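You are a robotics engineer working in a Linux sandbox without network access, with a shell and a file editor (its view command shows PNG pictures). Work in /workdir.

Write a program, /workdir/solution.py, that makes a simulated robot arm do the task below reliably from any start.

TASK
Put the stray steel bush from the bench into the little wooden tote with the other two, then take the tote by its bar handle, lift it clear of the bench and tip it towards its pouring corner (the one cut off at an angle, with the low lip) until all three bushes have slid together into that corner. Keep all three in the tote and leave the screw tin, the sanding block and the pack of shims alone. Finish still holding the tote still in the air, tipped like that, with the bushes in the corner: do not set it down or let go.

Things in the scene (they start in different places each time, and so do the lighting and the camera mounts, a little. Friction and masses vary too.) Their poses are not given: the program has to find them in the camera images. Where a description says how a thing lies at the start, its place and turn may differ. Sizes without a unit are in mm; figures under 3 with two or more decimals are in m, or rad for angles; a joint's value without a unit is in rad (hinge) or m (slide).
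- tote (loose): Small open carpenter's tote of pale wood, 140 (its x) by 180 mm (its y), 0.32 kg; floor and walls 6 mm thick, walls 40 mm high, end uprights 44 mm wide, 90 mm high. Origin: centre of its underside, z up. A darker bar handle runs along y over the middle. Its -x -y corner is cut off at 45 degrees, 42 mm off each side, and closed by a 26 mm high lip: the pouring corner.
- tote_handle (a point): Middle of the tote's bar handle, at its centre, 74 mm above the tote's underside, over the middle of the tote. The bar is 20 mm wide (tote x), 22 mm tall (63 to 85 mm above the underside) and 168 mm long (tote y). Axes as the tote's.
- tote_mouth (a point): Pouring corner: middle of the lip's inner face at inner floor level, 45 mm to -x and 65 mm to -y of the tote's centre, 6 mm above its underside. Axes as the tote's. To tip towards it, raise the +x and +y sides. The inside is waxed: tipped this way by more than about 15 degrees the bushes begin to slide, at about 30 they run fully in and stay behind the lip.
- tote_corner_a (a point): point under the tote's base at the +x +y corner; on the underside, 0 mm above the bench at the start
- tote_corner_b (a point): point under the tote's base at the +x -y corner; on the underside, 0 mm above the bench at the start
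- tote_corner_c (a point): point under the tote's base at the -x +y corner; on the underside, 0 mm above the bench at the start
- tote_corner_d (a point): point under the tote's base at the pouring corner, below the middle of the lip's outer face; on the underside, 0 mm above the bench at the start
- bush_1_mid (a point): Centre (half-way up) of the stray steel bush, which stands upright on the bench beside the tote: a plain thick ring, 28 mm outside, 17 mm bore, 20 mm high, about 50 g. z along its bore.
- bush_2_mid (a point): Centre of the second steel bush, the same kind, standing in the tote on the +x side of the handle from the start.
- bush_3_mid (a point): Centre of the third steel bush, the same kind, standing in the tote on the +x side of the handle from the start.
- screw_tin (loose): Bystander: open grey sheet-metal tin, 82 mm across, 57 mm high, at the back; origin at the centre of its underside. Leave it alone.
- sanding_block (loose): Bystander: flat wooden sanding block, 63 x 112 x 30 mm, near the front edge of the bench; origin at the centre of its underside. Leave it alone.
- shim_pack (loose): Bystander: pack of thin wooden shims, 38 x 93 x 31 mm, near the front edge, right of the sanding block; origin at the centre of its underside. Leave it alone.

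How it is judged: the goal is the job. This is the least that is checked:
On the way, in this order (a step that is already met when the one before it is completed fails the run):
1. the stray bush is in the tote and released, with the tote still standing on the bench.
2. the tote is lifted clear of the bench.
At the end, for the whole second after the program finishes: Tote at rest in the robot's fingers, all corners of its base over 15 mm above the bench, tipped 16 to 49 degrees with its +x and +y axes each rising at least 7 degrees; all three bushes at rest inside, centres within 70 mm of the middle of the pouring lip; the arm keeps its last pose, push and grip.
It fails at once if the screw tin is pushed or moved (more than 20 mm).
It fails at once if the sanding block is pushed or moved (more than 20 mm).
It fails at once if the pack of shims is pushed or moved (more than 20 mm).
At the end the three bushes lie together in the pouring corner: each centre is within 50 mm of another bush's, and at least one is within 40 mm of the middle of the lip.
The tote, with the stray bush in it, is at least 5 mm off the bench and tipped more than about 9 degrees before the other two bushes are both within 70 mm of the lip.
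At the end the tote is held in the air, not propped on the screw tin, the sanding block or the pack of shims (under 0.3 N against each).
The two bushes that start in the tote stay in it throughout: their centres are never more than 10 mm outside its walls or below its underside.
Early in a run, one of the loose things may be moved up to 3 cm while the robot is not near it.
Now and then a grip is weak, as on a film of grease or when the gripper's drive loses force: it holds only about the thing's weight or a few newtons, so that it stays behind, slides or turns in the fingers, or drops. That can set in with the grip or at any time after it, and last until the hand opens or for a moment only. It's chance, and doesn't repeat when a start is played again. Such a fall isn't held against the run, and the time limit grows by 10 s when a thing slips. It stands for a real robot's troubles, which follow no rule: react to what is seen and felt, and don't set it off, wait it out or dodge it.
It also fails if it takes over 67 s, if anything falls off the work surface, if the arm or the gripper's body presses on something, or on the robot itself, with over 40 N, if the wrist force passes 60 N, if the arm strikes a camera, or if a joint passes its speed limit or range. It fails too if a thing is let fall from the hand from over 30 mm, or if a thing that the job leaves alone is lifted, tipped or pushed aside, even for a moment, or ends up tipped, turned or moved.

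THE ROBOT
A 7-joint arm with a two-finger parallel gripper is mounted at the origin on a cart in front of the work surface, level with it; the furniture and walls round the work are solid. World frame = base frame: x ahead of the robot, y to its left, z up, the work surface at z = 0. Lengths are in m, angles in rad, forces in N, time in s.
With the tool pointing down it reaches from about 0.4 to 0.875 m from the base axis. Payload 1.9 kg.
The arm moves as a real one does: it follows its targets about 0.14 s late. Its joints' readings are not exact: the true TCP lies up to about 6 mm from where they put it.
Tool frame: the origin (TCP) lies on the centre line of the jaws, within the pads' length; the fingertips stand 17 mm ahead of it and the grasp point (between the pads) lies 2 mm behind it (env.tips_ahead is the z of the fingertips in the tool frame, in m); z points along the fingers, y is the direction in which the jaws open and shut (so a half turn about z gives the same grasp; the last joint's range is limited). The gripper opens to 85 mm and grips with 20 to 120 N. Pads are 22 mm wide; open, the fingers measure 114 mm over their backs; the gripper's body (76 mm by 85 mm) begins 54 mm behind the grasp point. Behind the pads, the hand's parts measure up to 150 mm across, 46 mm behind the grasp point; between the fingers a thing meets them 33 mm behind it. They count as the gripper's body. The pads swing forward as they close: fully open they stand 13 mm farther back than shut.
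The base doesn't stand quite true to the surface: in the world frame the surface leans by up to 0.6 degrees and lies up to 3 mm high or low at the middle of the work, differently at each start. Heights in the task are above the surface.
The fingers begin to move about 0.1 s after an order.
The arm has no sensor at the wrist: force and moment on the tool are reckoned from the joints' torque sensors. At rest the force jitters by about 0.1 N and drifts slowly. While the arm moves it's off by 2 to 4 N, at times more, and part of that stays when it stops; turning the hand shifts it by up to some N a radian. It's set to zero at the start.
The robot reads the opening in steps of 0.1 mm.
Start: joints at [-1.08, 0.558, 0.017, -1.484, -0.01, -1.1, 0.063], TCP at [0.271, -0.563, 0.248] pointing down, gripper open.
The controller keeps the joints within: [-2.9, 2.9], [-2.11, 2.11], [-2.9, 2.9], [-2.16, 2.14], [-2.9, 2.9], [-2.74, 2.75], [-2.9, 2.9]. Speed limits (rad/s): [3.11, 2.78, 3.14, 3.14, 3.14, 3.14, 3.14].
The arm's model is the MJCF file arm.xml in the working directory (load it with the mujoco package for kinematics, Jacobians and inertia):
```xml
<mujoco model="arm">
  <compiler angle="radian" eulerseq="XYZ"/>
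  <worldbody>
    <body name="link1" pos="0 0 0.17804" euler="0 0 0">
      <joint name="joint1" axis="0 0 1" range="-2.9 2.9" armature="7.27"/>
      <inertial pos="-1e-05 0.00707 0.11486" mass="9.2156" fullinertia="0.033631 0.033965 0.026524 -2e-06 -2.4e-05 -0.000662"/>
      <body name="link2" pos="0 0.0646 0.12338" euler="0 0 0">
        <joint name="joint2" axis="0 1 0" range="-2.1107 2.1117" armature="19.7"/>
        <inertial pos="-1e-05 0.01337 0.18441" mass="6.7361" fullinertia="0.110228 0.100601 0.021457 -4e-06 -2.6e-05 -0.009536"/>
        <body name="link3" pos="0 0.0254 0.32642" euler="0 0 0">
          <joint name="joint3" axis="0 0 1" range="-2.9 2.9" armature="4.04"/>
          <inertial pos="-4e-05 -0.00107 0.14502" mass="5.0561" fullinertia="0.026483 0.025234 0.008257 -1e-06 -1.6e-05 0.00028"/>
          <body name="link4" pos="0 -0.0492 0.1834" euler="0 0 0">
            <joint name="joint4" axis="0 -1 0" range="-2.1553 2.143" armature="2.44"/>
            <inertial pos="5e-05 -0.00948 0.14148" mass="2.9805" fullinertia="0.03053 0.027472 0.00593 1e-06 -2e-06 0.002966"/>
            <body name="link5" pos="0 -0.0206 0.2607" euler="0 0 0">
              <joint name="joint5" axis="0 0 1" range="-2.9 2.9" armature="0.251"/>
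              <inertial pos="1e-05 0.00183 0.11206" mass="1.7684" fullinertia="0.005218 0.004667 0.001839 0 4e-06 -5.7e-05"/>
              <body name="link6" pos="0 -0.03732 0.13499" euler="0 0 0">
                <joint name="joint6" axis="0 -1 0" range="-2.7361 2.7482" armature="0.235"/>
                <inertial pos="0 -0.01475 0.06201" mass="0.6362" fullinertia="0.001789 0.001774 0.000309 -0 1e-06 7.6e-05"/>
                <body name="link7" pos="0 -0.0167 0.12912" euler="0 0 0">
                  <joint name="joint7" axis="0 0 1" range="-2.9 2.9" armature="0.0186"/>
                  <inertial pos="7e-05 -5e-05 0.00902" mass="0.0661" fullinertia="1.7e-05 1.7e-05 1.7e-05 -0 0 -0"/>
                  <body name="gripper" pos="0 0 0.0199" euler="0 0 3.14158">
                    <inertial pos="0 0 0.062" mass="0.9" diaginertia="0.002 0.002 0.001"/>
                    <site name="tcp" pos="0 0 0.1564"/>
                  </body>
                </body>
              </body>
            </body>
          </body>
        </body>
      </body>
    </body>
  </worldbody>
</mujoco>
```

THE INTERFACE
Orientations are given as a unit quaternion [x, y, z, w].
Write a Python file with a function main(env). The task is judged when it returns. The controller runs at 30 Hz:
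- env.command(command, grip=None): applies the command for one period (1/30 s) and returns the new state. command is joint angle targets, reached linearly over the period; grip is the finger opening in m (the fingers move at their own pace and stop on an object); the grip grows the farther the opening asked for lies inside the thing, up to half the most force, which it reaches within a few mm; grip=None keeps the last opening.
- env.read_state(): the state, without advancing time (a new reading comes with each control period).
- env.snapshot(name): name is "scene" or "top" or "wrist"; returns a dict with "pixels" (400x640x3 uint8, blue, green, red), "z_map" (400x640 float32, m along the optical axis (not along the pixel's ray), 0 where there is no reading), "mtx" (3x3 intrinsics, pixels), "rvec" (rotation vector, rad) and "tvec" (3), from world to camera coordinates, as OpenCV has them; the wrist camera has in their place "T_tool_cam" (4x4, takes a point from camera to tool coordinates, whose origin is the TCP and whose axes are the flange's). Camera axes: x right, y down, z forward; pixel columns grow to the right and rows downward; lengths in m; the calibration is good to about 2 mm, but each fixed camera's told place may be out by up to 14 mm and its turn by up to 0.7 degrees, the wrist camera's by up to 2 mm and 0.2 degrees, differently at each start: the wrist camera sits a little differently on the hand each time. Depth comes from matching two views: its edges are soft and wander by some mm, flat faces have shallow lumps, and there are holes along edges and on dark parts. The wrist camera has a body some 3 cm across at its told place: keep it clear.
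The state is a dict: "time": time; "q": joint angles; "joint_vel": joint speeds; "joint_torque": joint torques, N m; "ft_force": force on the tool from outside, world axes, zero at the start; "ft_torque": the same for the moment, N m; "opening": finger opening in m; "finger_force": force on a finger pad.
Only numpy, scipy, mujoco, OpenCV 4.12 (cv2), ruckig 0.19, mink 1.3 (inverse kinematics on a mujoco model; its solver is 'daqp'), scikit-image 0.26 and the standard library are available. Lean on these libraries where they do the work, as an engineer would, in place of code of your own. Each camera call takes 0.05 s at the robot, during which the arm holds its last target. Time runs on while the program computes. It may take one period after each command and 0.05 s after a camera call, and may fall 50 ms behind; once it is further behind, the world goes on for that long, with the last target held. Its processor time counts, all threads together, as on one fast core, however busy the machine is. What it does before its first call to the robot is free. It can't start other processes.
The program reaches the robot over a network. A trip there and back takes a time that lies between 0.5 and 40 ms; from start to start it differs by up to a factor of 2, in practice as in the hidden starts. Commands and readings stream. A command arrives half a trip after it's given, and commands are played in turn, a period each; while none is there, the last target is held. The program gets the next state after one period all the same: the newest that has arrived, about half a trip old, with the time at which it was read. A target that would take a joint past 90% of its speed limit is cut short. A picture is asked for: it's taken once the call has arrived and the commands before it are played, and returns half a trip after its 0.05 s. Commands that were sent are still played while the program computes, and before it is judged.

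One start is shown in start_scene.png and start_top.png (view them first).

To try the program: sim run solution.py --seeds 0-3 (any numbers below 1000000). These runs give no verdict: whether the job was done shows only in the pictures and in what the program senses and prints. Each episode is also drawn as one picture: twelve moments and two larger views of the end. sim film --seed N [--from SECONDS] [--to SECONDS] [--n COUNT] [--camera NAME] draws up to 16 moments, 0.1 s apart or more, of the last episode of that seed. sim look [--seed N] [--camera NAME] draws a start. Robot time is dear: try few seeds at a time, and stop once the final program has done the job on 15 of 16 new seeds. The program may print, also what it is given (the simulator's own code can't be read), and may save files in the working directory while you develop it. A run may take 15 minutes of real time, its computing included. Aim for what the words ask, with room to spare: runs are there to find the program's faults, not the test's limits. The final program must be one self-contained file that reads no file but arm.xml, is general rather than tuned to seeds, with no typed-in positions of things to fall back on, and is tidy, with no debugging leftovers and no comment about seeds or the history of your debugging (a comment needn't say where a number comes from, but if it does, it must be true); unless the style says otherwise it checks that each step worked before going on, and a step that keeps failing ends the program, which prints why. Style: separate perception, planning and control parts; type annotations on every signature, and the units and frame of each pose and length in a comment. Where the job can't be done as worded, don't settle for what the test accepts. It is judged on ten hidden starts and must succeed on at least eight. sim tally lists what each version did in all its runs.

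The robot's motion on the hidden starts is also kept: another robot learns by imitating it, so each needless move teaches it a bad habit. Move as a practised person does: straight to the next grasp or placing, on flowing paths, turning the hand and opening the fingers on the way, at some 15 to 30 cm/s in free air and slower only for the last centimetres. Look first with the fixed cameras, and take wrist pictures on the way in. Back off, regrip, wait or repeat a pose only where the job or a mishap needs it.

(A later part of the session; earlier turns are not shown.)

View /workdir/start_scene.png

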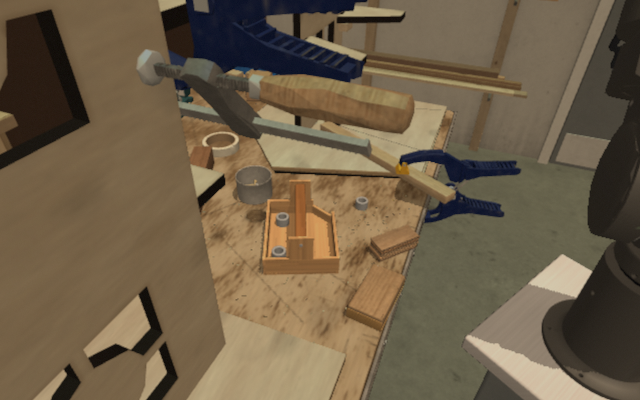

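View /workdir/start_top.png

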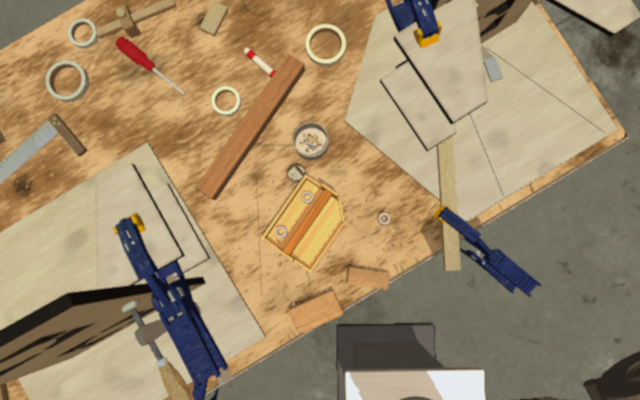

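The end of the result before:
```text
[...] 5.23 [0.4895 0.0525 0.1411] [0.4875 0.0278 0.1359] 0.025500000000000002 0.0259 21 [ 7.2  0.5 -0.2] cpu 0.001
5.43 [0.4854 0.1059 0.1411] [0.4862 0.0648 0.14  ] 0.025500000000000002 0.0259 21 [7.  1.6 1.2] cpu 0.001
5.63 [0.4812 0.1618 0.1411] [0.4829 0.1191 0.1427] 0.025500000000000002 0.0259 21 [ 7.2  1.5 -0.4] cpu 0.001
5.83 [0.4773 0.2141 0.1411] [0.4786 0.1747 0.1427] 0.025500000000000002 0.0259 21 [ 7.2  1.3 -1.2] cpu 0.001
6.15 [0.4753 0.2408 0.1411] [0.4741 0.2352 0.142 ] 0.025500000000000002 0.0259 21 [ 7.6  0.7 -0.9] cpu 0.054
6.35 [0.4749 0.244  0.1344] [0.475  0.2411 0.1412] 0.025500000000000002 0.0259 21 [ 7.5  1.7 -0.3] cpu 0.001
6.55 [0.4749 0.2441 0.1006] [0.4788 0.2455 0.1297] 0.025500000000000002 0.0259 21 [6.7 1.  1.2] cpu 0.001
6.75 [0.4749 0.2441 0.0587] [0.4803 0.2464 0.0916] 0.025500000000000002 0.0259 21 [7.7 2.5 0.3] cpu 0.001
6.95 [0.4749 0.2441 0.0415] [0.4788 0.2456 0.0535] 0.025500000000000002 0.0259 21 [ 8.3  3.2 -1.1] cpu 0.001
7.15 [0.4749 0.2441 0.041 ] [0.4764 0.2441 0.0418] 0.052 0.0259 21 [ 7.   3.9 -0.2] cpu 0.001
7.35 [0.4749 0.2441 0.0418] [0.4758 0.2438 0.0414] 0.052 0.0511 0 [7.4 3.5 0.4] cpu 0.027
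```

```bash
cd /workdir; python - <<'E'
import ast,re
src=open('solution.py').read();t=ast.parse(src)
for n in ast.walk(t):
    if isinstance(n,ast.FunctionDef):
        if n.returns is None or any(a.annotation is None and a.arg!='self' for a in n.args.args+([n.args.vararg] if n.args.vararg else [])): print('annot',n.name)
        if len(re.findall(r'\b'+n.name+r'\b',src))<2: print('unused',n.name)
for m in re.findall(r'^([A-Z_]+) =',src,re.M):
    if len(re.findall(r'\b'+m+r'\b',src))<2: print('unused',m)
print(max(map(len,src.splitlines())),len(src.splitlines()), re.findall(r'seed|debug',src))
E
sim run solution.py --seeds 100-107
```

```text
unused main
114 1257 []
seed 100: ran (14.72 s, 0.21 s of it while the program computed)
  peaks (forces smoothed over 0.04 s; joint_speed as a share of its limit): {'wrist_N': 17.9, 'joint_speed': 0.52}
  printed:
    Done: the tote is tipped 32 degrees and 38 mm clear of the bench; 3 of 3 bushes in sight, 33, 30, 31 mm from the lip.
seed 101: ran (14.33 s, 0.21 s of it while the program computed)
  peaks (forces smoothed over 0.04 s; joint_speed as a share of its limit): {'wrist_N': 21.01, 'joint_speed': 0.59}
  printed:
    Done: the tote is tipped 31 degrees and 40 mm clear of the bench; 3 of 3 bushes in sight, 46, 20, 25 mm from the lip.
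seed 102: ran (14.59 s, 0.22 s of it while the program computed)
  peaks (forces smoothed over 0.04 s; joint_speed as a share of its limit): {'wrist_N': 19.65, 'joint_speed': 0.53}
  printed:
    Done: the tote is tipped 32 degrees and 39 mm clear of the bench; 3 of 3 bushes in sight, 26, 27, 33 mm from the lip.
seed 103: ran (16.6 s, 0.23 s of it while the program computed)
  peaks (forces smoothed over 0.04 s; joint_speed as a share of its limit): {'wrist_N': 19.68, 'joint_speed': 0.54}
  printed:
    Done: the tote is tipped 32 degrees and 40 mm clear of the bench; 3 of 3 bushes in sight, 30, 34, 35 mm from the lip.
seed 104: ran (14.26 s, 0.15 s of it while the program computed)
  peaks (forces smoothed over 0.04 s; joint_speed as a share of its limit): {'wrist_N': 17.85, 'joint_speed': 0.51}
  printed:
    Done: the tote is tipped 32 degrees and 41 mm clear of the bench; 3 of 3 bushes in sight, 26, 31, 28 mm from the lip.
seed 105: ran (14.21 s, 0.21 s of it while the program computed)
  peaks (forces smoothed over 0.04 s; joint_speed as a share of its limit): {'wrist_N': 17.84, 'joint_speed': 0.5}
  printed:
    Done: the tote is tipped 32 degrees and 40 mm clear of the bench; 3 of 3 bushes in sight, 27, 26, 34 mm from the lip.
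seed 106: ran (14.46 s, 0.21 s of it while the program computed)
  peaks (forces smoothed over 0.04 s; joint_speed as a share of its limit): {'wrist_N': 15.53, 'joint_speed': 0.53}
  printed:
    Done: the tote is tipped 33 degrees and 40 mm clear of the bench; 3 of 3 bushes in sight, 37, 16, 31 mm from the lip.
seed 107: ran (14.37 s, 0.17 s of it while the program computed)
  peaks (forces smoothed over 0.04 s; joint_speed as a share of its limit): {'wrist_N': 16.86, 'joint_speed': 0.53}
  printed:
    Done: the tote is tipped 32 degrees and 39 mm clear of the bench; 3 of 3 bushes in sight, 26, 23, 37 mm from the lip.
seed 100 drawn, picture: /workdir/pics/film_43_100.png
seed 101 drawn, picture: /workdir/pics/film_43_101.png
seed 102 drawn, picture: /workdir/pics/film_43_102.png
seed 103 drawn, picture: /workdir/pics/film_43_103.png
seed 104 drawn, picture: /workdir/pics/film_43_104.png
seed 105 drawn, picture: /workdir/pics/film_43_105.png
seed 106 drawn, picture: /workdir/pics/film_43_106.png
seed 107 drawn, picture: /workdir/pics/film_43_107.png
8 run
```

```bash
cd /workdir; sim run solution.py --seeds 108-115; cat > dev/mont.py <<'E'
import cv2,glob,sys,numpy as np
t=[]
for s in range(int(sys.argv[1]),int(sys.argv[2])+1):
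    f=sorted(glob.glob(f'/workdir/pics/film_*_{s}.png'),key=lambda f:int(f.split('_')[1]))[-1];im=cv2.imread(f)
    a=cv2.resize(im[715:1075,150:510],(240,240));b=cv2.resize(im[40:180,60:200],(240,240));c=cv2.resize(im[490:630,960:1100],(240,240))
    x=np.hstack([b,c,a]);cv2.putText(x,str(s),(3,18),0,.7,(255,255,255),2);t.append(x)
cv2.imwrite(sys.argv[3],np.vstack([np.hstack(t[i:i+2]) for i in range(0,len(t),2)]))
E
python dev/mont.py 100 107 /tmp/a.png; python dev/mont.py 108 115 /tmp/b.png
```

View /tmp/a.png

View /tmp/b.png

```text
seed 108: ran (14.25 s, 0.22 s of it while the program computed)
  peaks (forces smoothed over 0.04 s; joint_speed as a share of its limit): {'wrist_N': 19.84, 'joint_speed': 0.54}
  printed:
    Done: the tote is tipped 33 degrees and 38 mm clear of the bench; 3 of 3 bushes in sight, 25, 25, 37 mm from the lip.
seed 109: ran (14.2 s, 0.23 s of it while the program computed)
  peaks (forces smoothed over 0.04 s; joint_speed as a share of its limit): {'wrist_N': 22.2, 'joint_speed': 0.5}
  printed:
    Done: the tote is tipped 32 degrees and 39 mm clear of the bench; 3 of 3 bushes in sight, 25, 25, 38 mm from the lip.
seed 110: ran (14.32 s, 0.21 s of it while the program computed)
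  peaks (forces smoothed over 0.04 s; joint_speed as a share of its limit): {'wrist_N': 20.15, 'joint_speed': 0.5}
  printed:
    Done: the tote is tipped 32 degrees and 40 mm clear of the bench; 3 of 3 bushes in sight, 26, 49, 26 mm from the lip.
seed 111: ran (14.07 s, 0.24 s of it while the program computed)
  peaks (forces smoothed over 0.04 s; joint_speed as a share of its limit): {'wrist_N': 21.15, 'joint_speed': 0.52}
  printed:
    Done: the tote is tipped 32 degrees and 40 mm clear of the bench; 3 of 3 bushes in sight, 33, 31, 28 mm from the lip.
seed 112: ran (15.82 s, 0.18 s of it while the program computed)
  peaks (forces smoothed over 0.04 s; joint_speed as a share of its limit): {'wrist_N': 23.87, 'joint_speed': 0.61}
  printed:
    Done: the tote is tipped 32 degrees and 73 mm clear of the bench; 3 of 3 bushes in sight, 29, 25, 50 mm from the lip.
seed 113: ran (14.06 s, 0.22 s of it while the program computed)
  peaks (forces smoothed over 0.04 s; joint_speed as a share of its limit): {'wrist_N': 17.63, 'joint_speed': 0.5}
  printed:
    Done: the tote is tipped 32 degrees and 39 mm clear of the bench; 3 of 3 bushes in sight, 37, 25, 35 mm from the lip.
seed 114: ran (15.53 s, 0.31 s of it while the program computed)
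  peaks (forces smoothed over 0.04 s; joint_speed as a share of its limit): {'wrist_N': 19.12, 'joint_speed': 0.59}
  printed:
    At 2.7 s: the bush is not where it was seen.
    Done: the tote is tipped 32 degrees and 39 mm clear of the bench; 3 of 3 bushes in sight, 23, 56, 27 mm from the lip.
seed 115: ran (14.14 s, 0.24 s of it while the program computed)
  peaks (forces smoothed over 0.04 s; joint_speed as a share of its limit): {'wrist_N': 14.94, 'joint_speed': 0.51}
  printed:
    Done: the tote is tipped 32 degrees and 41 mm clear of the bench; 3 of 3 bushes in sight, 27, 31, 28 mm from the lip.
seed 108 drawn, picture: /workdir/pics/film_51_108.png
seed 109 drawn, picture: /workdir/pics/film_51_109.png
seed 110 drawn, picture: /workdir/pics/film_51_110.png
seed 111 drawn, picture: /workdir/pics/film_51_111.png
seed 112 drawn, picture: /workdir/pics/film_51_112.png
seed 113 drawn, picture: /workdir/pics/film_51_113.png
seed 114 drawn, picture: /workdir/pics/film_51_114.png
seed 115 drawn, picture: /workdir/pics/film_51_115.png
8 run
```

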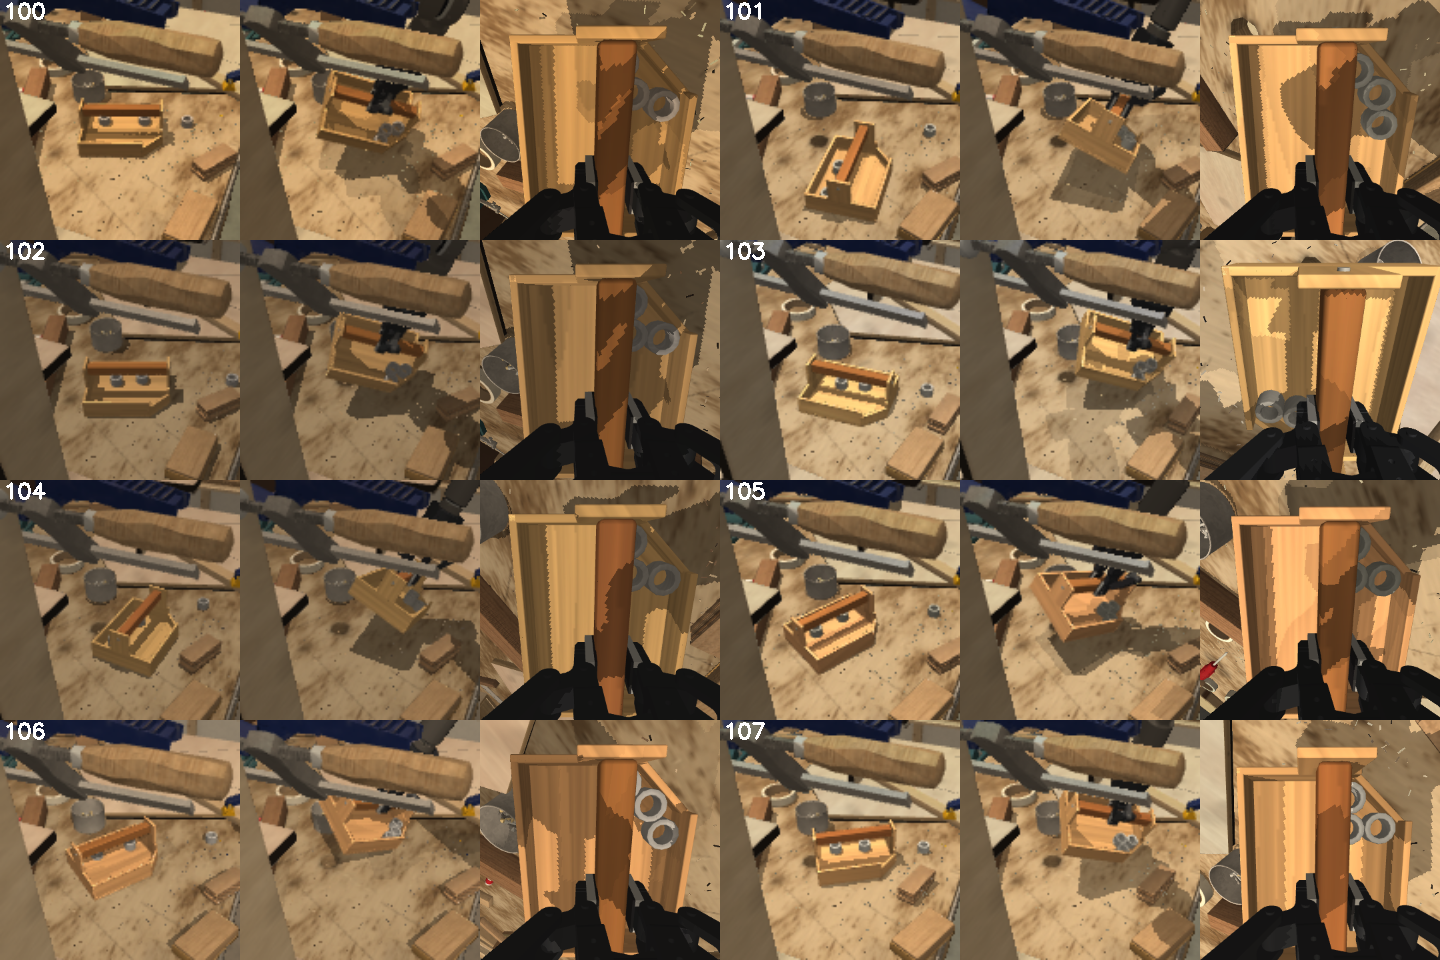

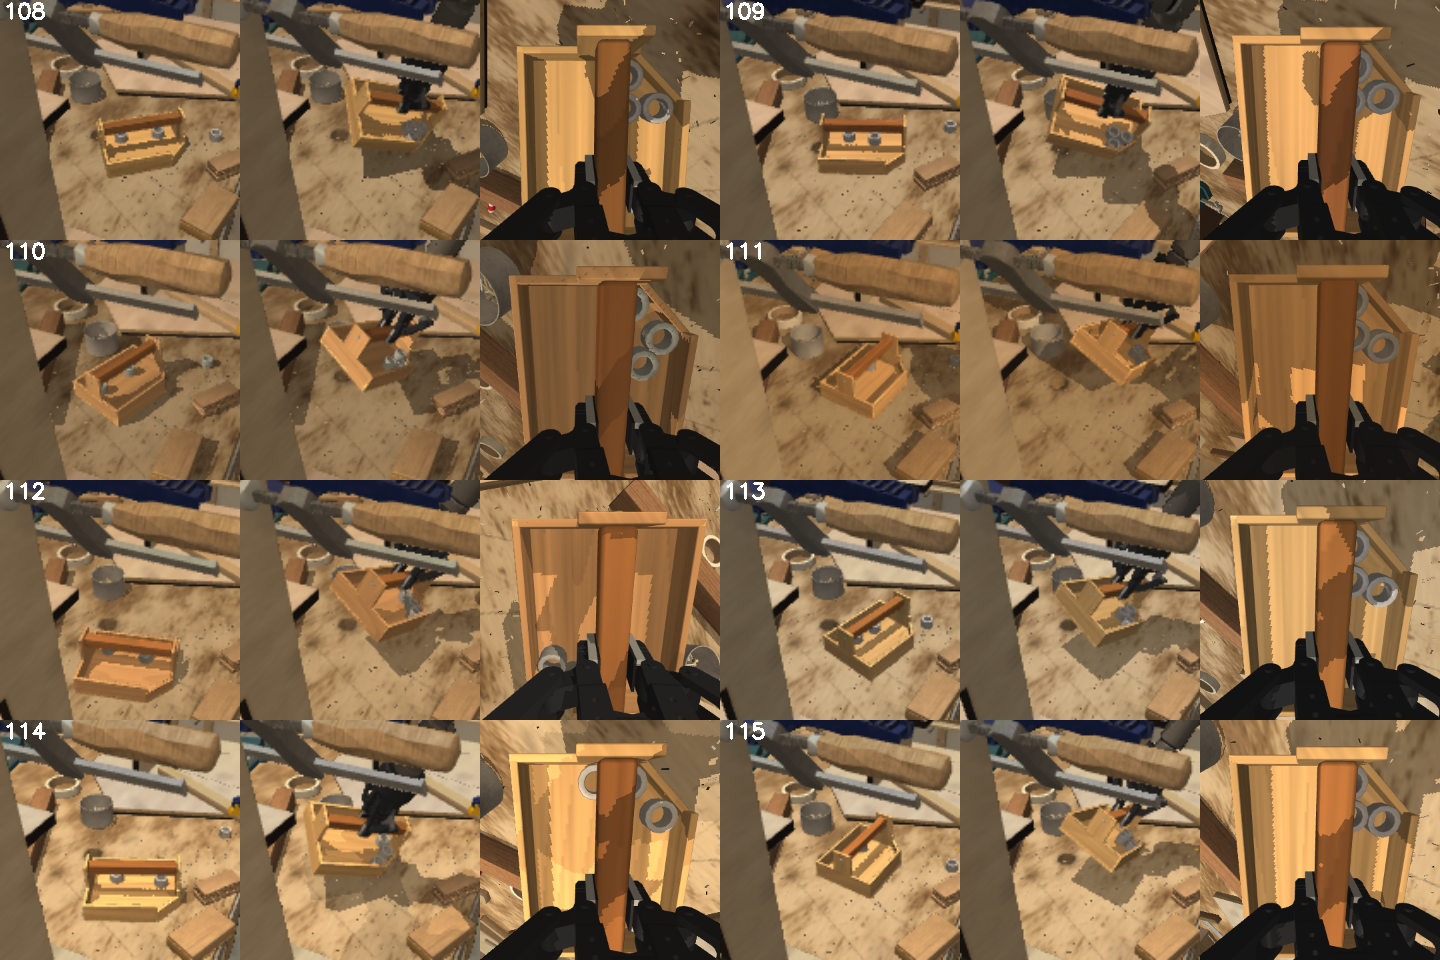

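```bash
cd /workdir && sim tally 2>&1 | tail -60; ls -la; sim film --seed 114 --from 0 --to 5 --n 12 --camera top
```

```bash
cd /workdir && cat solution.py | sed -n 1,640p
```

```text
versions 1-1: 6 runs
version 2, dev/cap.py: 6 runs, on seeds 11,18,20,23,29,32; peak wrist force 0 N, highest fall 0 mm, largest shift of a thing to be left alone 0 mm
version 3, dev/explore.py: 1 runs, on seeds 1; peak wrist force 1 N, highest fall 0 mm, largest shift of a thing to be left alone 0 mm
version 4, dev/run.py: 6 runs, on seeds 0-2; peak wrist force 28 N, highest fall 1 mm, largest shift of a thing to be left alone 0 mm
version 5, dev/run.py: 8 runs, on seeds 1-4,11,18,23,29; peak wrist force 19 N, highest fall 3 mm, largest shift of a thing to be left alone 0 mm
version 6, dev/f_a.py: 1 runs, on seeds 5; peak wrist force 18 N, highest fall 4 mm, largest shift of a thing to be left alone 0 mm
version 7, dev/f_b.py: 1 runs, on seeds 6; peak wrist force 20 N, highest fall 74 mm, largest shift of a thing to be left alone 0 mm
version 8, dev/f_c.py: 1 runs, on seeds 7; peak wrist force 20 N, highest fall 8 mm, largest shift of a thing to be left alone 0 mm
version 9, dev/f_d.py: 1 runs, on seeds 8; peak wrist force 17 N, highest fall 1 mm, largest shift of a thing to be left alone 0 mm
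version 10, dev/f_e.py: 1 runs, on seeds 16; peak wrist force 18 N, highest fall 83 mm, largest shift of a thing to be left alone 0 mm
version 11, dev/f_f.py: 2 runs, on seeds 10; peak wrist force 18 N, highest fall 81 mm, largest shift of a thing to be left alone 0 mm
version 12, dev/f_d.py: 1 runs, on seeds 12; peak wrist force 19 N, highest fall 1 mm, largest shift of a thing to be left alone 0 mm
version 13, solution.py as it stands: 16 runs, on seeds 100-115; peak wrist force 24 N, highest fall 2 mm, largest shift of a thing to be left alone 0 mm
total 744
drwxr-xr-x  5 agent agent   4096 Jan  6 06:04 .
drwxr-xr-x 23 root  root    4096 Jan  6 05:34 ..
-rw-r--r--  1 agent agent   2421 Jan  1  1970 arm.xml
drwxr-xr-x  2 agent agent   4096 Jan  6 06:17 data
drwxr-xr-x  2 agent agent   4096 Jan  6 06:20 dev
drwxr-xr-x  2 agent agent   4096 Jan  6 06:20 pics
-rw-r--r--  1 agent agent  64582 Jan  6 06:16 solution.py
-rw-r--r--  1 agent agent 314794 Jan  1  1970 start_scene.png
-rw-r--r--  1 agent agent 354204 Jan  1  1970 start_top.png
picture: /workdir/pics/part_3_114.png
```

```text
"""Put the stray bush in the tote, lift the tote by its bar and tip it to its pouring corner.

Lengths are in m, angles in rad, forces in N, times in s. Frames:
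  world  the robot's base frame, z up, the bench near z = 0
  tool   origin at the TCP, z along the fingers, y along the jaws' travel
  tote   origin at the centre of the underside, z up, the bar along y
A Pose is a 4x4 matrix taking points from the named frame into the world, unless its
name or comment says otherwise. A Waypoint is (x, y, z, lean x, lean y, yaw, swivel), world frame:
the tool points down, is turned by yaw and then leant by a level rotation vector; swivel
is the third joint's angle, which swings the elbow aside.
"""
from __future__ import annotations

import itertools
import time
from collections.abc import Callable, Iterable
from dataclasses import dataclass
from typing import Any, TypeVar

import cv2
import mink
import mujoco
import numpy as np
import ruckig
from scipy.spatial import cKDTree

Array = np.ndarray
Pose = np.ndarray
Waypoint = np.ndarray
Option = TypeVar("Option")


class Failure(Exception):
    """The job cannot go on."""


class Mishap(Exception):
    """A step went wrong in a way that another try may put right."""


class Bump(Mishap):
    """The hand, or what it holds, ran into something."""


# ======================================================================================
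# Geometry of the things and of the hand
# ======================================================================================

BUSH_RADIUS = 0.014  # m
BUSH_HEIGHT = 0.020  # m
BUSH_RIMS = np.array([[BUSH_RADIUS * np.cos(angle), BUSH_RADIUS * np.sin(angle), end * BUSH_HEIGHT / 2]
                      for angle in np.radians(np.arange(0, 360, 15)) for end in (-1, 1)])  # m, from its centre
FLOOR_TOP = 0.006  # m, tote z
BAR_WIDTH = 0.020  # m, along tote x
BAR_CENTRE = np.array([0.0, 0.0, 0.074])  # m, tote frame
MOUTH = np.array([-0.045, -0.065, 0.006])  # m, tote frame: middle of the lip's inner face
LIP_FOOT = np.array([-0.049, -0.069, 0.0])  # m, tote frame: bottom of the lip's outer face
BASE_OUTLINE = np.array([[0.070, 0.090, 0.0], [0.070, -0.090, 0.0], [-0.028, -0.090, 0.0],
                         [-0.070, -0.048, 0.0], [-0.070, 0.090, 0.0]])  # m, tote frame
# Boxes in the tote frame, low ones first: centre (m), half sizes (m), turn about z (rad).
TOTE_BOXES = (
    ((0.0, 0.0, 0.003), (0.064, 0.084, 0.003), 0.0),  # floor
    ((-0.0469, -0.0669, 0.013), (0.0297, 0.003, 0.013), -np.pi / 4),  # lip
    ((0.067, 0.0, 0.020), (0.003, 0.090, 0.020), 0.0),  # walls
    ((-0.067, 0.021, 0.020), (0.003, 0.069, 0.020), 0.0),
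    ((0.0, 0.087, 0.020), (0.070, 0.003, 0.020), 0.0),
    ((0.021, -0.087, 0.020), (0.049, 0.003, 0.020), 0.0),
    ((0.0, 0.0, 0.074), (0.010, 0.084, 0.011), 0.0),  # bar
    ((0.0, 0.087, 0.045), (0.022, 0.003, 0.045), 0.0),  # uprights
    ((0.0, -0.087, 0.045), (0.022, 0.003, 0.045), 0.0),
)

TIPS_AHEAD = 0.017  # m, tool z of the fingertips
OPENING = 0.052  # m, jaws ready for the bush or the bar
# Spheres round the ready hand, its camera and the wrist: x, y, z (tool frame), radius; m.
FINGER_SPHERES = np.array([
    [0.0, side * y, z, radius] for side in (-1, 1)
    for y, z, radius in ((0.031, 0.004, 0.013), (0.033, -0.015, 0.014),
                         (0.043, -0.045, 0.021), (0.046, -0.072, 0.027))])
WRIST_SPHERES = np.array([
    [0.0, 0.0, -0.105, 0.043], [0.0, 0.0, -0.150, 0.043], [0.0, 0.0, -0.200, 0.043],
    [0.0, 0.0, -0.250, 0.043], [0.0, 0.0, -0.305, 0.048], [0.078, -0.020, -0.126, 0.022]])
# Spheres round the arm: x, y, z (the link's frame), radius; m.
LINK_SPHERES = {
    "link2": np.array([[0.0, 0.025, z, 0.070] for z in (0.10, 0.18, 0.26, 0.34, 0.42)]),
    "link3": np.array([[0.0, y, 0.183, 0.075] for y in (-0.05, 0.02)]),
    "link4": np.array([[0.0, -0.021, z, 0.048] for z in (0.07, 0.13, 0.18, 0.23, 0.28, 0.33)]),
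    "link5": np.array([[0.0, y, 0.135, 0.052] for y in (-0.005, 0.040)]),
}
WRIST_CENTRE = np.array([0.0, 0.0, -0.305])  # m, tool frame
SHOULDER = np.array([0.0, 0.0, 0.301])  # m, world
SHORTEST_REACH = 0.44  # m, shoulder to wrist with the elbow fully bent and no swivel
REACH_PER_SWIVEL = 0.045  # m/rad, roughly how that reach grows with the swivel
DOWN = np.diag([1.0, -1.0, -1.0])  # tool axes in the world at zero yaw and lean


def make_pose(position: Array, rotvec: Iterable[float] = (0.0, 0.0, 0.0)) -> Pose:
    """Pose from a position (m) and a rotation vector (rad), both in the parent frame."""
    pose = np.eye(4)
    pose[:3, :3] = cv2.Rodrigues(np.array(rotvec, float))[0]
    pose[:3, 3] = position
    return pose


def transform(pose: Pose, points: Array) -> Array:
    """Points (m) of the pose's own frame in its parent frame."""
    return points @ pose[:3, :3].T + pose[:3, 3]


def placed(pose: Pose, spheres: Array) -> Array:
    """Spheres (x, y, z, radius; m) of the pose's own frame in its parent frame."""
    return np.c_[transform(pose, spheres[:, :3]), spheres[:, 3]]


def yaw_of(pose: Pose) -> float:
    """Heading of the pose's x axis (rad, world)."""
    return float(np.arctan2(pose[1, 0], pose[0, 0]))


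def levelled(pose: Pose) -> Pose:
    """The pose with its z axis set upright in the world."""
    return make_pose(pose[:3, 3], (0.0, 0.0, yaw_of(pose)))


def wrap(angle: float) -> float:
    """The same angle within half a turn of zero (rad)."""
    return (angle + np.pi) % (2 * np.pi) - np.pi


def tool_pose(waypoint: Waypoint) -> Pose:
    """The tool pose (world) that a waypoint stands for."""
    pose = make_pose(waypoint[:3], (*waypoint[3:5], 0.0))
    pose[:3, :3] = pose[:3, :3] @ make_pose(np.zeros(3), (0.0, 0.0, waypoint[5]))[:3, :3] @ DOWN
    return pose


def as_waypoint(tool: Pose, swivel: float) -> Waypoint:
    """A tool pose (world) as a waypoint, its yaw wound so that the last joint can follow."""
    up = -tool[:3, 2]
    lean = np.array([-up[1], up[0], 0.0]) / np.sinc(np.arccos(np.clip(up[2], -1, 1)) / np.pi)
    bearing = np.arctan2(tool[1, 3], tool[0, 3])
    yaw = bearing + wrap(yaw_of(make_pose(np.zeros(3), -lean) @ tool) - bearing)
    return np.array([*tool[:3, 3], *lean[:2], yaw, swivel])


def at_height(waypoint: Waypoint, z: float) -> Waypoint:
    """The waypoint moved straight up or down to world z (m)."""
    return np.array([*waypoint[:2], z, *waypoint[3:]])


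def over_tote(local: Array, grow: float) -> Array:
    """Which points (m, tote frame) lie within the tote's outline widened by `grow` (m)."""
    x, y = local[..., 0], local[..., 1]
    return ((np.abs(x) < 0.070 + grow) & (np.abs(y) < 0.090 + grow)
            & (x + y > LIP_FOOT[:2].sum() - grow * np.sqrt(2)))


# ======================================================================================
# Perception
# ======================================================================================

CELL = 0.004  # m, side of a height map's cell
STEEL_CONTRASTS = (0.10, 0.15, 0.21, 0.28)  # trial drops in log(red / blue) from wood to steel
PIXEL_EDGES = np.array([[0.5, 0.0], [-0.5, 0.0], [0.0, 0.5], [0.0, -0.5]])  # pixels


class View:
    """One picture as world points and a colour measure that shadows do not change."""

    def __init__(self, shot: dict[str, Any], tool: Pose) -> None:
        self.tool = tool  # world: where the hand was
        if "T_tool_cam" in shot:
            camera = tool @ shot["T_tool_cam"]
        else:
            camera = np.linalg.inv(make_pose(shot["tvec"], shot["rvec"]))
        self.camera = camera  # world
        self.intrinsics = shot["mtx"]
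        self.depth = shot["z_map"]  # m along the optical axis
        self.valid = self.depth > 0
        rows, columns = self.depth.shape
        to_ray = (camera[:3, :3] @ np.linalg.inv(self.intrinsics)).astype(np.float32)
        rays = (np.arange(columns, dtype=np.float32)[None, :, None] * to_ray[:, 0]
                + (np.arange(rows, dtype=np.float32)[:, None, None] * to_ray[:, 1] + to_ray[:, 2]))
        self.points = rays * self.depth[..., None] + camera[:3, 3].astype(np.float32)  # m, world
        blue, _, red = cv2.split(shot["pixels"].astype(np.float32) + 1.0)
        self.warmth = cv2.log(red / blue)  # high on wood, low on steel
        self.brightness = red

    def shift(self, offset: Array) -> None:
        """Correct the camera's place by an offset (m, world)."""
        self.camera = make_pose(offset) @ self.camera
        self.points += offset.astype(np.float32)

    def stride(self, point: Array) -> int:
        """How many pixels span most of a height map's cell at a world point (m)."""
        return max(int(0.8 * CELL * self.intrinsics[0, 0] / np.linalg.norm(point - self.camera[:3, 3])), 1)

    def solid(self, stride: int) -> Array:
        """A thinned list of points (m, world), without those smeared across depth edges."""
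        window = np.ones((3, 3), np.uint8)
        near = cv2.erode(np.where(self.valid, self.depth, np.float32(9.0)), window)
        keep = self.valid & (cv2.dilate(self.depth, window) - near < 0.025 * self.depth)
        return self.points[::stride, ::stride][keep[::stride, ::stride]]

    def project(self, points: Array) -> Array:
        """Pixel (column, row) of world points (m)."""
        image = transform(np.linalg.inv(self.camera), points) @ self.intrinsics.T
        return image[..., :2] / image[..., 2:]

    def on_level(self, pixel: Array, z: float) -> Array:
        """The point (m, world) at height z (m) that is seen at a pixel (column, row)."""
        ray = self.camera[:3, :3] @ np.linalg.solve(self.intrinsics, [*pixel, 1.0])
        return self.camera[:3, 3] + ray * (z - self.camera[2, 3]) / ray[2]


def bench_level(heights: Array) -> float:
    """The commonest of the heights (m, world z) that could be the bench."""
    counts, edges = np.histogram(heights, bins=70, range=(-0.035, 0.035))
    peak = edges[np.convolve(counts, [1, 2, 3, 2, 1], "same").argmax()] + 0.0005
    close = heights[np.abs(heights - peak) < 0.004]
    return float(np.median(close)) if len(close) else 0.0


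def height_map(points: Array, corner: Array, size: int, empty: float) -> Array:
    """Highest world z (m) in each cell of a square whose low corner is at world xy (m)."""
    cells = np.floor((points[:, :2] - corner) / CELL).astype(int)
    inside = ((cells >= 0) & (cells < size)).all(axis=1)
    heights = np.full(size * size, empty, np.float32)
    np.maximum.at(heights, cells[inside] @ [size, 1], points[inside, 2].astype(np.float32))
    return heights.reshape(size, size)


def bench_grain(view: View, centre: Array, cells: int) -> tuple[Array, float]:
    """The bare bench's colour pattern on a square grid round world xy `centre` (m), and its z (m)."""
    steps = (np.arange(cells) - (cells - 1) / 2) * CELL / 2
    grid = np.stack(np.meshgrid(centre[0] + steps, centre[1] + steps, [0.0], indexing="ij"), -1)[:, :, 0]
    heights = np.where(view.valid, view.points[..., 2], np.float32(-1.0))
    for _ in range(2):
        pixels = view.project(grid).astype(np.float32)
        z = cv2.remap(heights, pixels, None, cv2.INTER_NEAREST, borderValue=-1.0)
        grid[..., 2] = level = bench_level(z)
    bare = (np.abs(z - level) < 0.006).astype(np.float32)
    warmth = cv2.remap(view.warmth, pixels, None, cv2.INTER_LINEAR)
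    mean = cv2.blur(warmth * bare, (15, 15)) / (cv2.blur(bare, (15, 15)) + 1e-6)
    return np.clip(warmth - mean, -0.08, 0.08) * bare, level


def camera_error(fixed: View, wrist: View, centre: Array) -> Array:
    """Shift (m, world) from a fixed view's points to the wrist view's, by the grain round `centre`."""
    slack = 20  # grid steps each way
    large, fixed_level = bench_grain(fixed, centre, 140 + 2 * slack)
    small, wrist_level = bench_grain(wrist, centre, 140)
    column, row = cv2.minMaxLoc(cv2.matchTemplate(large, small, cv2.TM_CCORR_NORMED))[3]
    return np.array([(slack - row) * CELL / 2, (slack - column) * CELL / 2, wrist_level - fixed_level])


class ToteFinder:
    """Finds the tote by its height map, then fits its boxes to the depth points."""

    TEMPLATE = 61  # cells
    YAWS = np.radians(np.arange(-180, 180, 4))

    def __init__(self) -> None:
        centres, axes, halves = [], [], []
        for centre, half, turn in TOTE_BOXES:
            box = make_pose(np.zeros(3), (0.0, 0.0, turn))[:3, :3].T
            for normal, sign in itertools.product(range(3), (-1, 1)):
                order = [(normal + 1) % 3, (normal + 2) % 3, normal]
                centres.append(centre + sign * half[normal] * box[normal])
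                axes.append(box[order] * [[1], [1], [sign]])
                halves.append(np.array(half)[order] * [1, 1, 0])
        # Faces, tote frame: centre (m), rows (side, side, outward normal), half sizes (m).
        self.centres, self.axes, self.halves = map(np.array, (centres, axes, halves))
        self.templates = [self._template(yaw) for yaw in self.YAWS]

    def _template(self, yaw: float) -> Array:
        """Heights (m) of the standing tote turned by yaw (rad, world), seen from above."""
        steps = (np.arange(self.TEMPLATE * 2) - self.TEMPLATE + 0.5) * CELL / 2
        grid = np.stack([*np.meshgrid(steps, steps, indexing="ij"), np.zeros((len(steps),) * 2)], -1)
        heights = np.zeros(grid.shape[:2], np.float32)
        for centre, half, turn in TOTE_BOXES:
            box = make_pose(np.zeros(3), (0.0, 0.0, yaw)) @ make_pose(centre, (0.0, 0.0, turn))
            local = transform(np.linalg.inv(box), grid)
            heights[(np.abs(local[..., :2]) < np.array(half[:2]) + 0.001).all(-1)] = centre[2] + half[2]
        return cv2.resize(heights, (self.TEMPLATE,) * 2, interpolation=cv2.INTER_AREA)

    def search(self, view: View, centre: Array, radius: float, yaw: float = 0.0,
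               yaw_range: float = np.pi) -> Pose | None:
        """Rough pose of the standing tote within `radius` (m) of world xy `centre` (m)."""
        size = self.TEMPLATE + 2 * int(radius / CELL)
        corner = centre[:2] - size * CELL / 2
        stride = view.stride(centre)
        wood = (view.valid & (view.warmth > 0.1))[::stride, ::stride]
        heights = height_map(view.points[::stride, ::stride][wood], corner, size, -1.0)
        level = bench_level(heights)
        heights = np.where(heights < level + 0.11, np.maximum(heights - level, 0), 0).astype(np.float32)
        best, pose = 0.45, None
        for turn, template in zip(self.YAWS, self.templates):
            if abs(wrap(turn - yaw)) <= yaw_range:
                scores = cv2.matchTemplate(heights, template, cv2.TM_CCOEFF_NORMED)
                _, score, _, (column, row) = cv2.minMaxLoc(scores)
                if score > best:
                    xy = corner + (np.array([row, column]) + self.TEMPLATE / 2) * CELL
                    best, pose = score, make_pose([*xy, level], (0.0, 0.0, turn))
        return pose

    def fit(self, view: View, guess: Pose) -> tuple[Pose, float]:
        """Tote pose refined from a guess, and the share of the nearby wood that it explains."""
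< truncated lines 309-365 >
...* 2 + (y - float(centre[1])) ** 2 < radius ** 2)
    level = bench_level(z[near][::5])
    bench = near & (np.abs(z - level) < 0.008)
    if not bench.any():
        return []
    wood = np.median(view.warmth[bench][::5])
    low = ~(view.valid & ((z > level + 0.042) | (z < level - 0.015)))
    metres_per_pixel = np.median(view.depth[bench][::5]) / view.intrinsics[0, 0]
    found = []
    for contrast in STEEL_CONTRASTS:
        steel = (low & (view.warmth < wood - contrast)).astype(np.uint8)
        _, labels, stats, _ = cv2.connectedComponentsWithStats(steel)
        extent = stats[:, 2:4] * metres_per_pixel
        for label in np.flatnonzero((extent.min(axis=1) > 0.016) & (extent.max(axis=1) < 0.06)):
            left, top, width, height, area = stats[label]
            window = np.s_[max(top - height, 0):top + 2 * height, max(left - width, 0):left + 2 * width]
            blob, valid = labels[window] == label, view.valid[window]
            if (blob & near[window]).sum() < 0.4 * area:
                continue
            support = bench_level(z[window][valid & ~blob])
            rise = np.percentile(z[window][blob & valid], 85) - support
            if 0.006 < rise < 0.034 and abs(support - level) < 0.015:
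                pixels = cv2.findNonZero(blob.astype(np.uint8)) + [window[1].start, window[0].start]
                hull = cv2.convexHull((pixels + PIXEL_EDGES).reshape(-1, 2).astype(np.float32))
                found.append(fit_bush(view, hull, support, rise))
    bushes: list[Bush] = []
    for bush in sorted(found, key=lambda bush: -bush.match):
        if bush.match > 0.8 and all(np.linalg.norm(bush.foot - other.foot) > 0.018 for other in bushes):
            bushes.append(bush)
    return sorted(bushes, key=lambda bush: np.linalg.norm(bush.foot[:2] - centre[:2]))


def slide_in_fingers(view: View, bush: Pose, height: float) -> float:
    """How far (m) a held bush of the given height (m) hangs below the pose expected of its foot."""
    local = transform(np.linalg.inv(bush), view.points[::2, ::2][view.valid[::2, ::2]])
    x, y, z = local.T
    top = z[(np.abs(x) < BUSH_RADIUS) & (np.abs(y) < 0.007) & (z > -0.010) & (z < height + 0.010)]
    return height - float(np.percentile(top, 80)) if len(top) > 50 else 0.0


class TrayCensus:
    """Where the bushes are in the tote, gathered from one or more views."""

    SPOTS = np.array([spot for spot in itertools.product(np.arange(-0.052, 0.053, 0.002),
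                                                         np.arange(-0.072, 0.073, 0.002), [0.016])
                      if over_tote(np.array(spot), -0.0175)])  # m, tote frame: possible centres
    RING = np.array([[0.0113 * np.cos(angle), 0.0113 * np.sin(angle), BUSH_HEIGHT / 2]
                     for angle in np.radians(np.arange(0, 360, 22.5))])  # m, round a bush's top face

    def __init__(self) -> None:
        self.centres = np.zeros((0, 3))  # m, tote frame

    def add(self, view: View, tote: Pose) -> None:
        """Take in a view that shows the tote at the given pose."""
        samples = self.SPOTS[:, None] + self.RING  # m, tote frame
        column, row = np.moveaxis(np.rint(view.project(transform(tote, samples))).astype(int), -1, 0)
        inside = (row >= 0) & (row < view.depth.shape[0]) & (column >= 0) & (column < view.depth.shape[1])
        row, column = row * inside, column * inside
        seen = transform(np.linalg.inv(tote), view.points[row, column])  # m, tote frame: along each sample's ray
        warmth = view.warmth[row, column]
        open_to_view = inside & view.valid[row, column] & (seen[..., 2] < 0.036) & (seen[..., 2] > -0.005)
        if not open_to_view.any():
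            return
        cold = warmth < np.percentile(warmth[open_to_view], 60) - 0.22
        wood = (open_to_view & ~cold & (seen[..., 2] < 0.024)).sum(axis=1)
        likely = np.flatnonzero((open_to_view & cold).sum(axis=1) > 4)
        seen, wood, spots = seen[likely], wood[likely], self.SPOTS[likely]
        miss = np.linalg.norm(seen - samples[likely], axis=2)  # m
        steel = (open_to_view & cold)[likely] * np.clip(1.5 - miss / 0.012, 0, 1)
        while len(likely) and not self.complete():
            for centre in self.centres:  # steel that belongs to a known bush is no sign of another
                steel[np.linalg.norm(seen[..., :2] - centre[:2], axis=2) < BUSH_RADIUS + 0.003] = 0
                steel[np.linalg.norm(spots - centre, axis=1) < 0.024] = 0
            score = steel.sum(axis=1) - 1.5 * wood
            if score.max() < 4.5:
                break
            self.centres = np.vstack([self.centres, spots[score.argmax()]])

    def complete(self) -> bool:
        return len(self.centres) == 3

    def has_stray(self) -> bool:
        """Whether the third bush is in, given that the first two start on the +x side."""
        return self.complete() or bool((self.centres[:, 0] < -0.02).any())

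    def gathered(self) -> bool:
        """Whether the bushes lie together at the lip; the hand may hide one, but none is seen elsewhere."""
        from_mouth = np.linalg.norm(self.centres - MOUTH, axis=1)  # m
        if len(from_mouth) < 2 or from_mouth.max() > 0.064 or from_mouth.min() > 0.036:
            return False
        apart = np.linalg.norm(self.centres[:, None] - self.centres, axis=2) + np.eye(len(from_mouth))  # m
        return not self.complete() or bool(apart.min(axis=1).max() < 0.046)


class Clutter:
    """Distances to whatever stands on the bench, each thing taken as solid from its top down."""

    TOPS = np.r_[np.arange(0.010, 0.11, 0.010), np.arange(0.15, 0.7, 0.05), 1.0]  # m above the bench

    def __init__(self, points: Array, level: float, centre: Array, radius: float) -> None:
        size = int(2 * radius / CELL)
        self.origin = np.array([*(centre[:2] - radius), level])  # m, world: the map's low corner
        heights = height_map(points, self.origin[:2], size, -1.0) - level
        heights = cv2.medianBlur(heights.astype(np.float32), 3)
        self.tops = self.TOPS[1:np.searchsorted(self.TOPS, heights.max()) + 2]
        self.spread = np.stack([  # m, level distance to the cells that reach into each layer
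            cv2.distanceTransform((heights < bottom).astype(np.uint8), cv2.DIST_L2, 5) * CELL
            for bottom in self.TOPS[:len(self.tops)]], axis=-1)

    def gap(self, spheres: Array) -> float:
        """Least gap (m) between the clutter and spheres given as world x, y, z, radius (m)."""
        local = spheres[:, :3] - self.origin
        row, column = np.clip(local[:, :2] / CELL, 0, len(self.spread) - 1).astype(int).T
        above = np.maximum(local[:, 2:] - self.tops, 0)
        return float((np.hypot(self.spread[row, column], above).min(axis=1) - spheres[:, 3]).min())


# ======================================================================================
# Planning
# ======================================================================================

CARRY_HEIGHT = 0.135  # m, TCP above the bench: a held bush then clears the tote's uprights
BUSH_GRIP_HEIGHT = 0.007 + TIPS_AHEAD  # m, TCP above the foot of the bush it grips
DROP_SPOT = np.array([-0.040, 0.0, FLOOR_TOP + 0.003])  # m, tote frame: the bush's foot at release
TIP_ANGLE = np.radians(32)
STEEP_ANGLE = np.radians(40)  # for bushes that stick on the way
TIP_AXIS = np.array([1.0, -1.0, 0.0]) / np.sqrt(2)  # tote frame, along the lip
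TIP_CLEARANCE = 0.040  # m, tipped tote's lowest edge above the bench
ARM_GAP = 0.030  # m, wanted between the arm and the clutter
FINGER_GAP = 0.010  # m, wanted between the fingers and the clutter
LANDING_GAP = 0.020  # m, wanted between the clutter and the place under the lifted tote
JOINT_GAP = 0.08  # rad, wanted between a joint and its limit
LACK_COST = 15.0  # of having no gap at all; turning the hand by a radian costs 1 to 2
SWIVELS = (-0.8, -0.4, 0.0, 0.4, 0.8, 1.2)  # rad


class Arm:
    """The arm's kinematics."""

    def __init__(self) -> None:
        self.model = mujoco.MjModel.from_xml_path("arm.xml")
        self.state = mink.Configuration(self.model)
        self.reach = mink.FrameTask("tcp", "site", position_cost=1.0, orientation_cost=0.3)
        self.posture = mink.PostureTask(self.model, cost=[0, 0, 0.01, 0, 0, 0, 0])
        self.limits = [mink.ConfigurationLimit(self.model, min_distance_from_limits=0.025)]

    def tool(self, q: Array) -> Pose:
        """Tool pose (world) at joint angles q (rad)."""
        self.state.update(q)
        return self.state.get_transform_frame_to_world("tcp", "site").as_matrix()

    def solve(self, waypoint: Waypoint, q: Array) -> Array:
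        """Joint angles (rad) for a waypoint, found from joint angles q (rad)."""
        self.state.update(q)
        self.reach.set_target(mink.SE3.from_matrix(tool_pose(waypoint)))
        self.posture.set_target(np.eye(7)[2] * waypoint[6])
        for _ in range(8):
            step = mink.solve_ik(self.state, [self.reach, self.posture], 1.0, "daqp",
                                 damping=1e-5, limits=self.limits)
            size = np.abs(step).max()  # rad
            self.state.integrate_inplace(step * 0.5 / max(size, 0.5), 1.0)
            if size < 0.005:
                break
        return self.state.q

    def spheres(self, q: Array) -> Array:
        """Spheres round the links at joint angles q (rad): world x, y, z, radius (m)."""
        self.state.update(q)
        return np.vstack([placed(self.state.get_transform_frame_to_world(link, "body").as_matrix(), spheres)
                          for link, spheres in LINK_SPHERES.items()])


@dataclass
class TipPlan:
    """How to hold and tip the tote, relative to where it stands."""

    grasp: Pose  # tool in the tote frame
    grasp_swivel: float  # rad
    landing: Pose  # in the standing tote's frame: where the tipped tote would land if it slipped
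    clearance: float  # m, tipped tote's lowest edge above the bench
    end_swivel: float  # rad

    def hold(self, tote: Pose) -> Waypoint:
        """The hand on the bar of the standing tote."""
        return as_waypoint(tote @ self.grasp, self.grasp_swivel)

    def lifted(self, tote: Pose) -> Waypoint:
        """The hand once the tote is off the bench, still level."""
        return self.hold(make_pose([0, 0, self.clearance - 0.008]) @ tote)

    def end(self, tote: Pose) -> Waypoint:
        """The hand once the tote, standing at `tote`, is raised and pivoted on its lip."""
        pivot = make_pose(LIP_FOOT + [0, 0, self.clearance], TIP_ANGLE * TIP_AXIS) @ make_pose(-LIP_FOOT)
        return as_waypoint(levelled(tote) @ self.landing @ pivot @ self.grasp, self.end_swivel)


class Planner:
    """Chooses grasps and routes. A check gives the share of the wanted gap that an option lacks."""

    def __init__(self, arm: Arm, clutter: Clutter, keep_moving: Callable[[], None]) -> None:
        self.arm = arm
        self.clutter = clutter
        self.keep_moving = keep_moving

    def _choose(self, options: list[tuple[float, Option]], checks: list[Callable[[Option], float]],
                what: str) -> Option:
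        """Of (effort, option) pairs, the one that best trades effort against lacking room."""
        best, best_cost = None, np.inf
        for cost, option in sorted(options, key=lambda pair: pair[0]):
            if cost >= best_cost:
                break
            for check in checks:
                self.keep_moving()
                lack = max(check(option), 0.0)
                cost += LACK_COST * lack ** 2 if lack < 1 else np.inf
                if cost >= best_cost:
                    break
            else:
                best, best_cost = option, cost
        if best is None:
            raise Failure(f"there is no room to {what}")
        return best

    def _wrist_lack(self, *waypoints: Waypoint) -> float:
        """Worst lack of room for the hand's body, its camera and the wrist."""
        spheres = np.vstack([placed(tool_pose(waypoint), WRIST_SPHERES) for waypoint in waypoints])
        return 1 - self.clutter.gap(spheres) / ARM_GAP

    def _arm_lack(self, *waypoints: Waypoint) -> float:
        """Worst lack of room for the links and joints along a row of nearby waypoints."""
        x, y, *_, yaw, swivel = waypoints[0]
        bearing = np.arctan2(y, x)
        q = np.array([bearing - 0.6 * swivel, 0.6, swivel, -1.8, -0.5 * swivel, -0.8,  # elbow up
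                      np.clip(bearing - yaw + 0.5 * swivel, -2.8, 2.8)])
        lack = -np.inf
        for waypoint in waypoints:
            q = self.arm.solve(waypoint, q)
            if np.abs(self.arm.tool(q) - tool_pose(waypoint)).max() > 0.002:
                return np.inf
            lack = max(lack, 1 - self.clutter.gap(self.arm.spheres(q)) / ARM_GAP,
                       1 - np.abs(self.arm.model.jnt_range - q[:, None]).min() / JOINT_GAP,
                       1 + q[5] / 0.25)  # the wrist stays bent, away from its singularity
            if lack >= 1:
                break
        return lack

    def route(self, start: Waypoint, end: Waypoint, doubt: float) -> list[Waypoint]:
        """Waypoints after `start`: straight to `end`, or bowed round the clutter and ending beside it.

        `doubt` (m) is how far the clutter may lie from where the map has it.
        """
        via = start + (end - start) * max(0.5, 1 - 0.13 / (np.linalg.norm((end - start)[:3]) + 1e-6))
        x, y = via[:2] / np.linalg.norm(via[:2])
        ways = np.pad([[-x, -y], [x, y], [y, -x], [-y, x]], ((0, 0), (0, 5)))
        ends = [(0.0, end)] + [(3.0, end + 0.03 * way) for way in ways]
        options = [(cost, [last]) for cost, last in ends]
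        options += [(cost + 1 + bow / 0.03, [via + bow * way, last])
                    for (cost, last), way, bow in itertools.product(ends, ways, (0.03, 0.06, 0.10))]

        def samples(legs: list[Waypoint]) -> list[Waypoint]:
            return [sample for a, b in itertools.pairwise([start, *legs])
                    for sample in np.linspace(a, b, 5 + int(np.linalg.norm(b[:3] - a[:3]) / 0.05))[1:]]

        return self._choose(options, [lambda legs: self._wrist_lack(*samples(legs)) + doubt / ARM_GAP,
                                      lambda legs: self._arm_lack(*samples(legs)[-8:])], "move the hand")

    def bush_grasp(self, bush: Bush, nearby: Clutter, like: Waypoint) -> Waypoint:
        """The hand round the bush with room for the fingers, turned and leant much as `like`."""
        yaws = like[5] + np.radians(np.arange(-180, 180, 15))
        if bush.axis is not None:
            yaws = bush.axis + np.radians([0, 90, 180, 270])
        middle = bush.foot + [0, 0, BUSH_HEIGHT / 2]
        options = []
        for yaw, pitch in itertools.product(yaws, np.radians([0, -6, 6, -12, 12])):
            tool = (make_pose(middle, (0.0, 0.0, yaw)) @ make_pose(np.zeros(3), (0.0, pitch, 0.0))
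                    @ make_pose([0, 0, BUSH_GRIP_HEIGHT - BUSH_HEIGHT / 2], (np.pi, 0.0, 0.0)))
```

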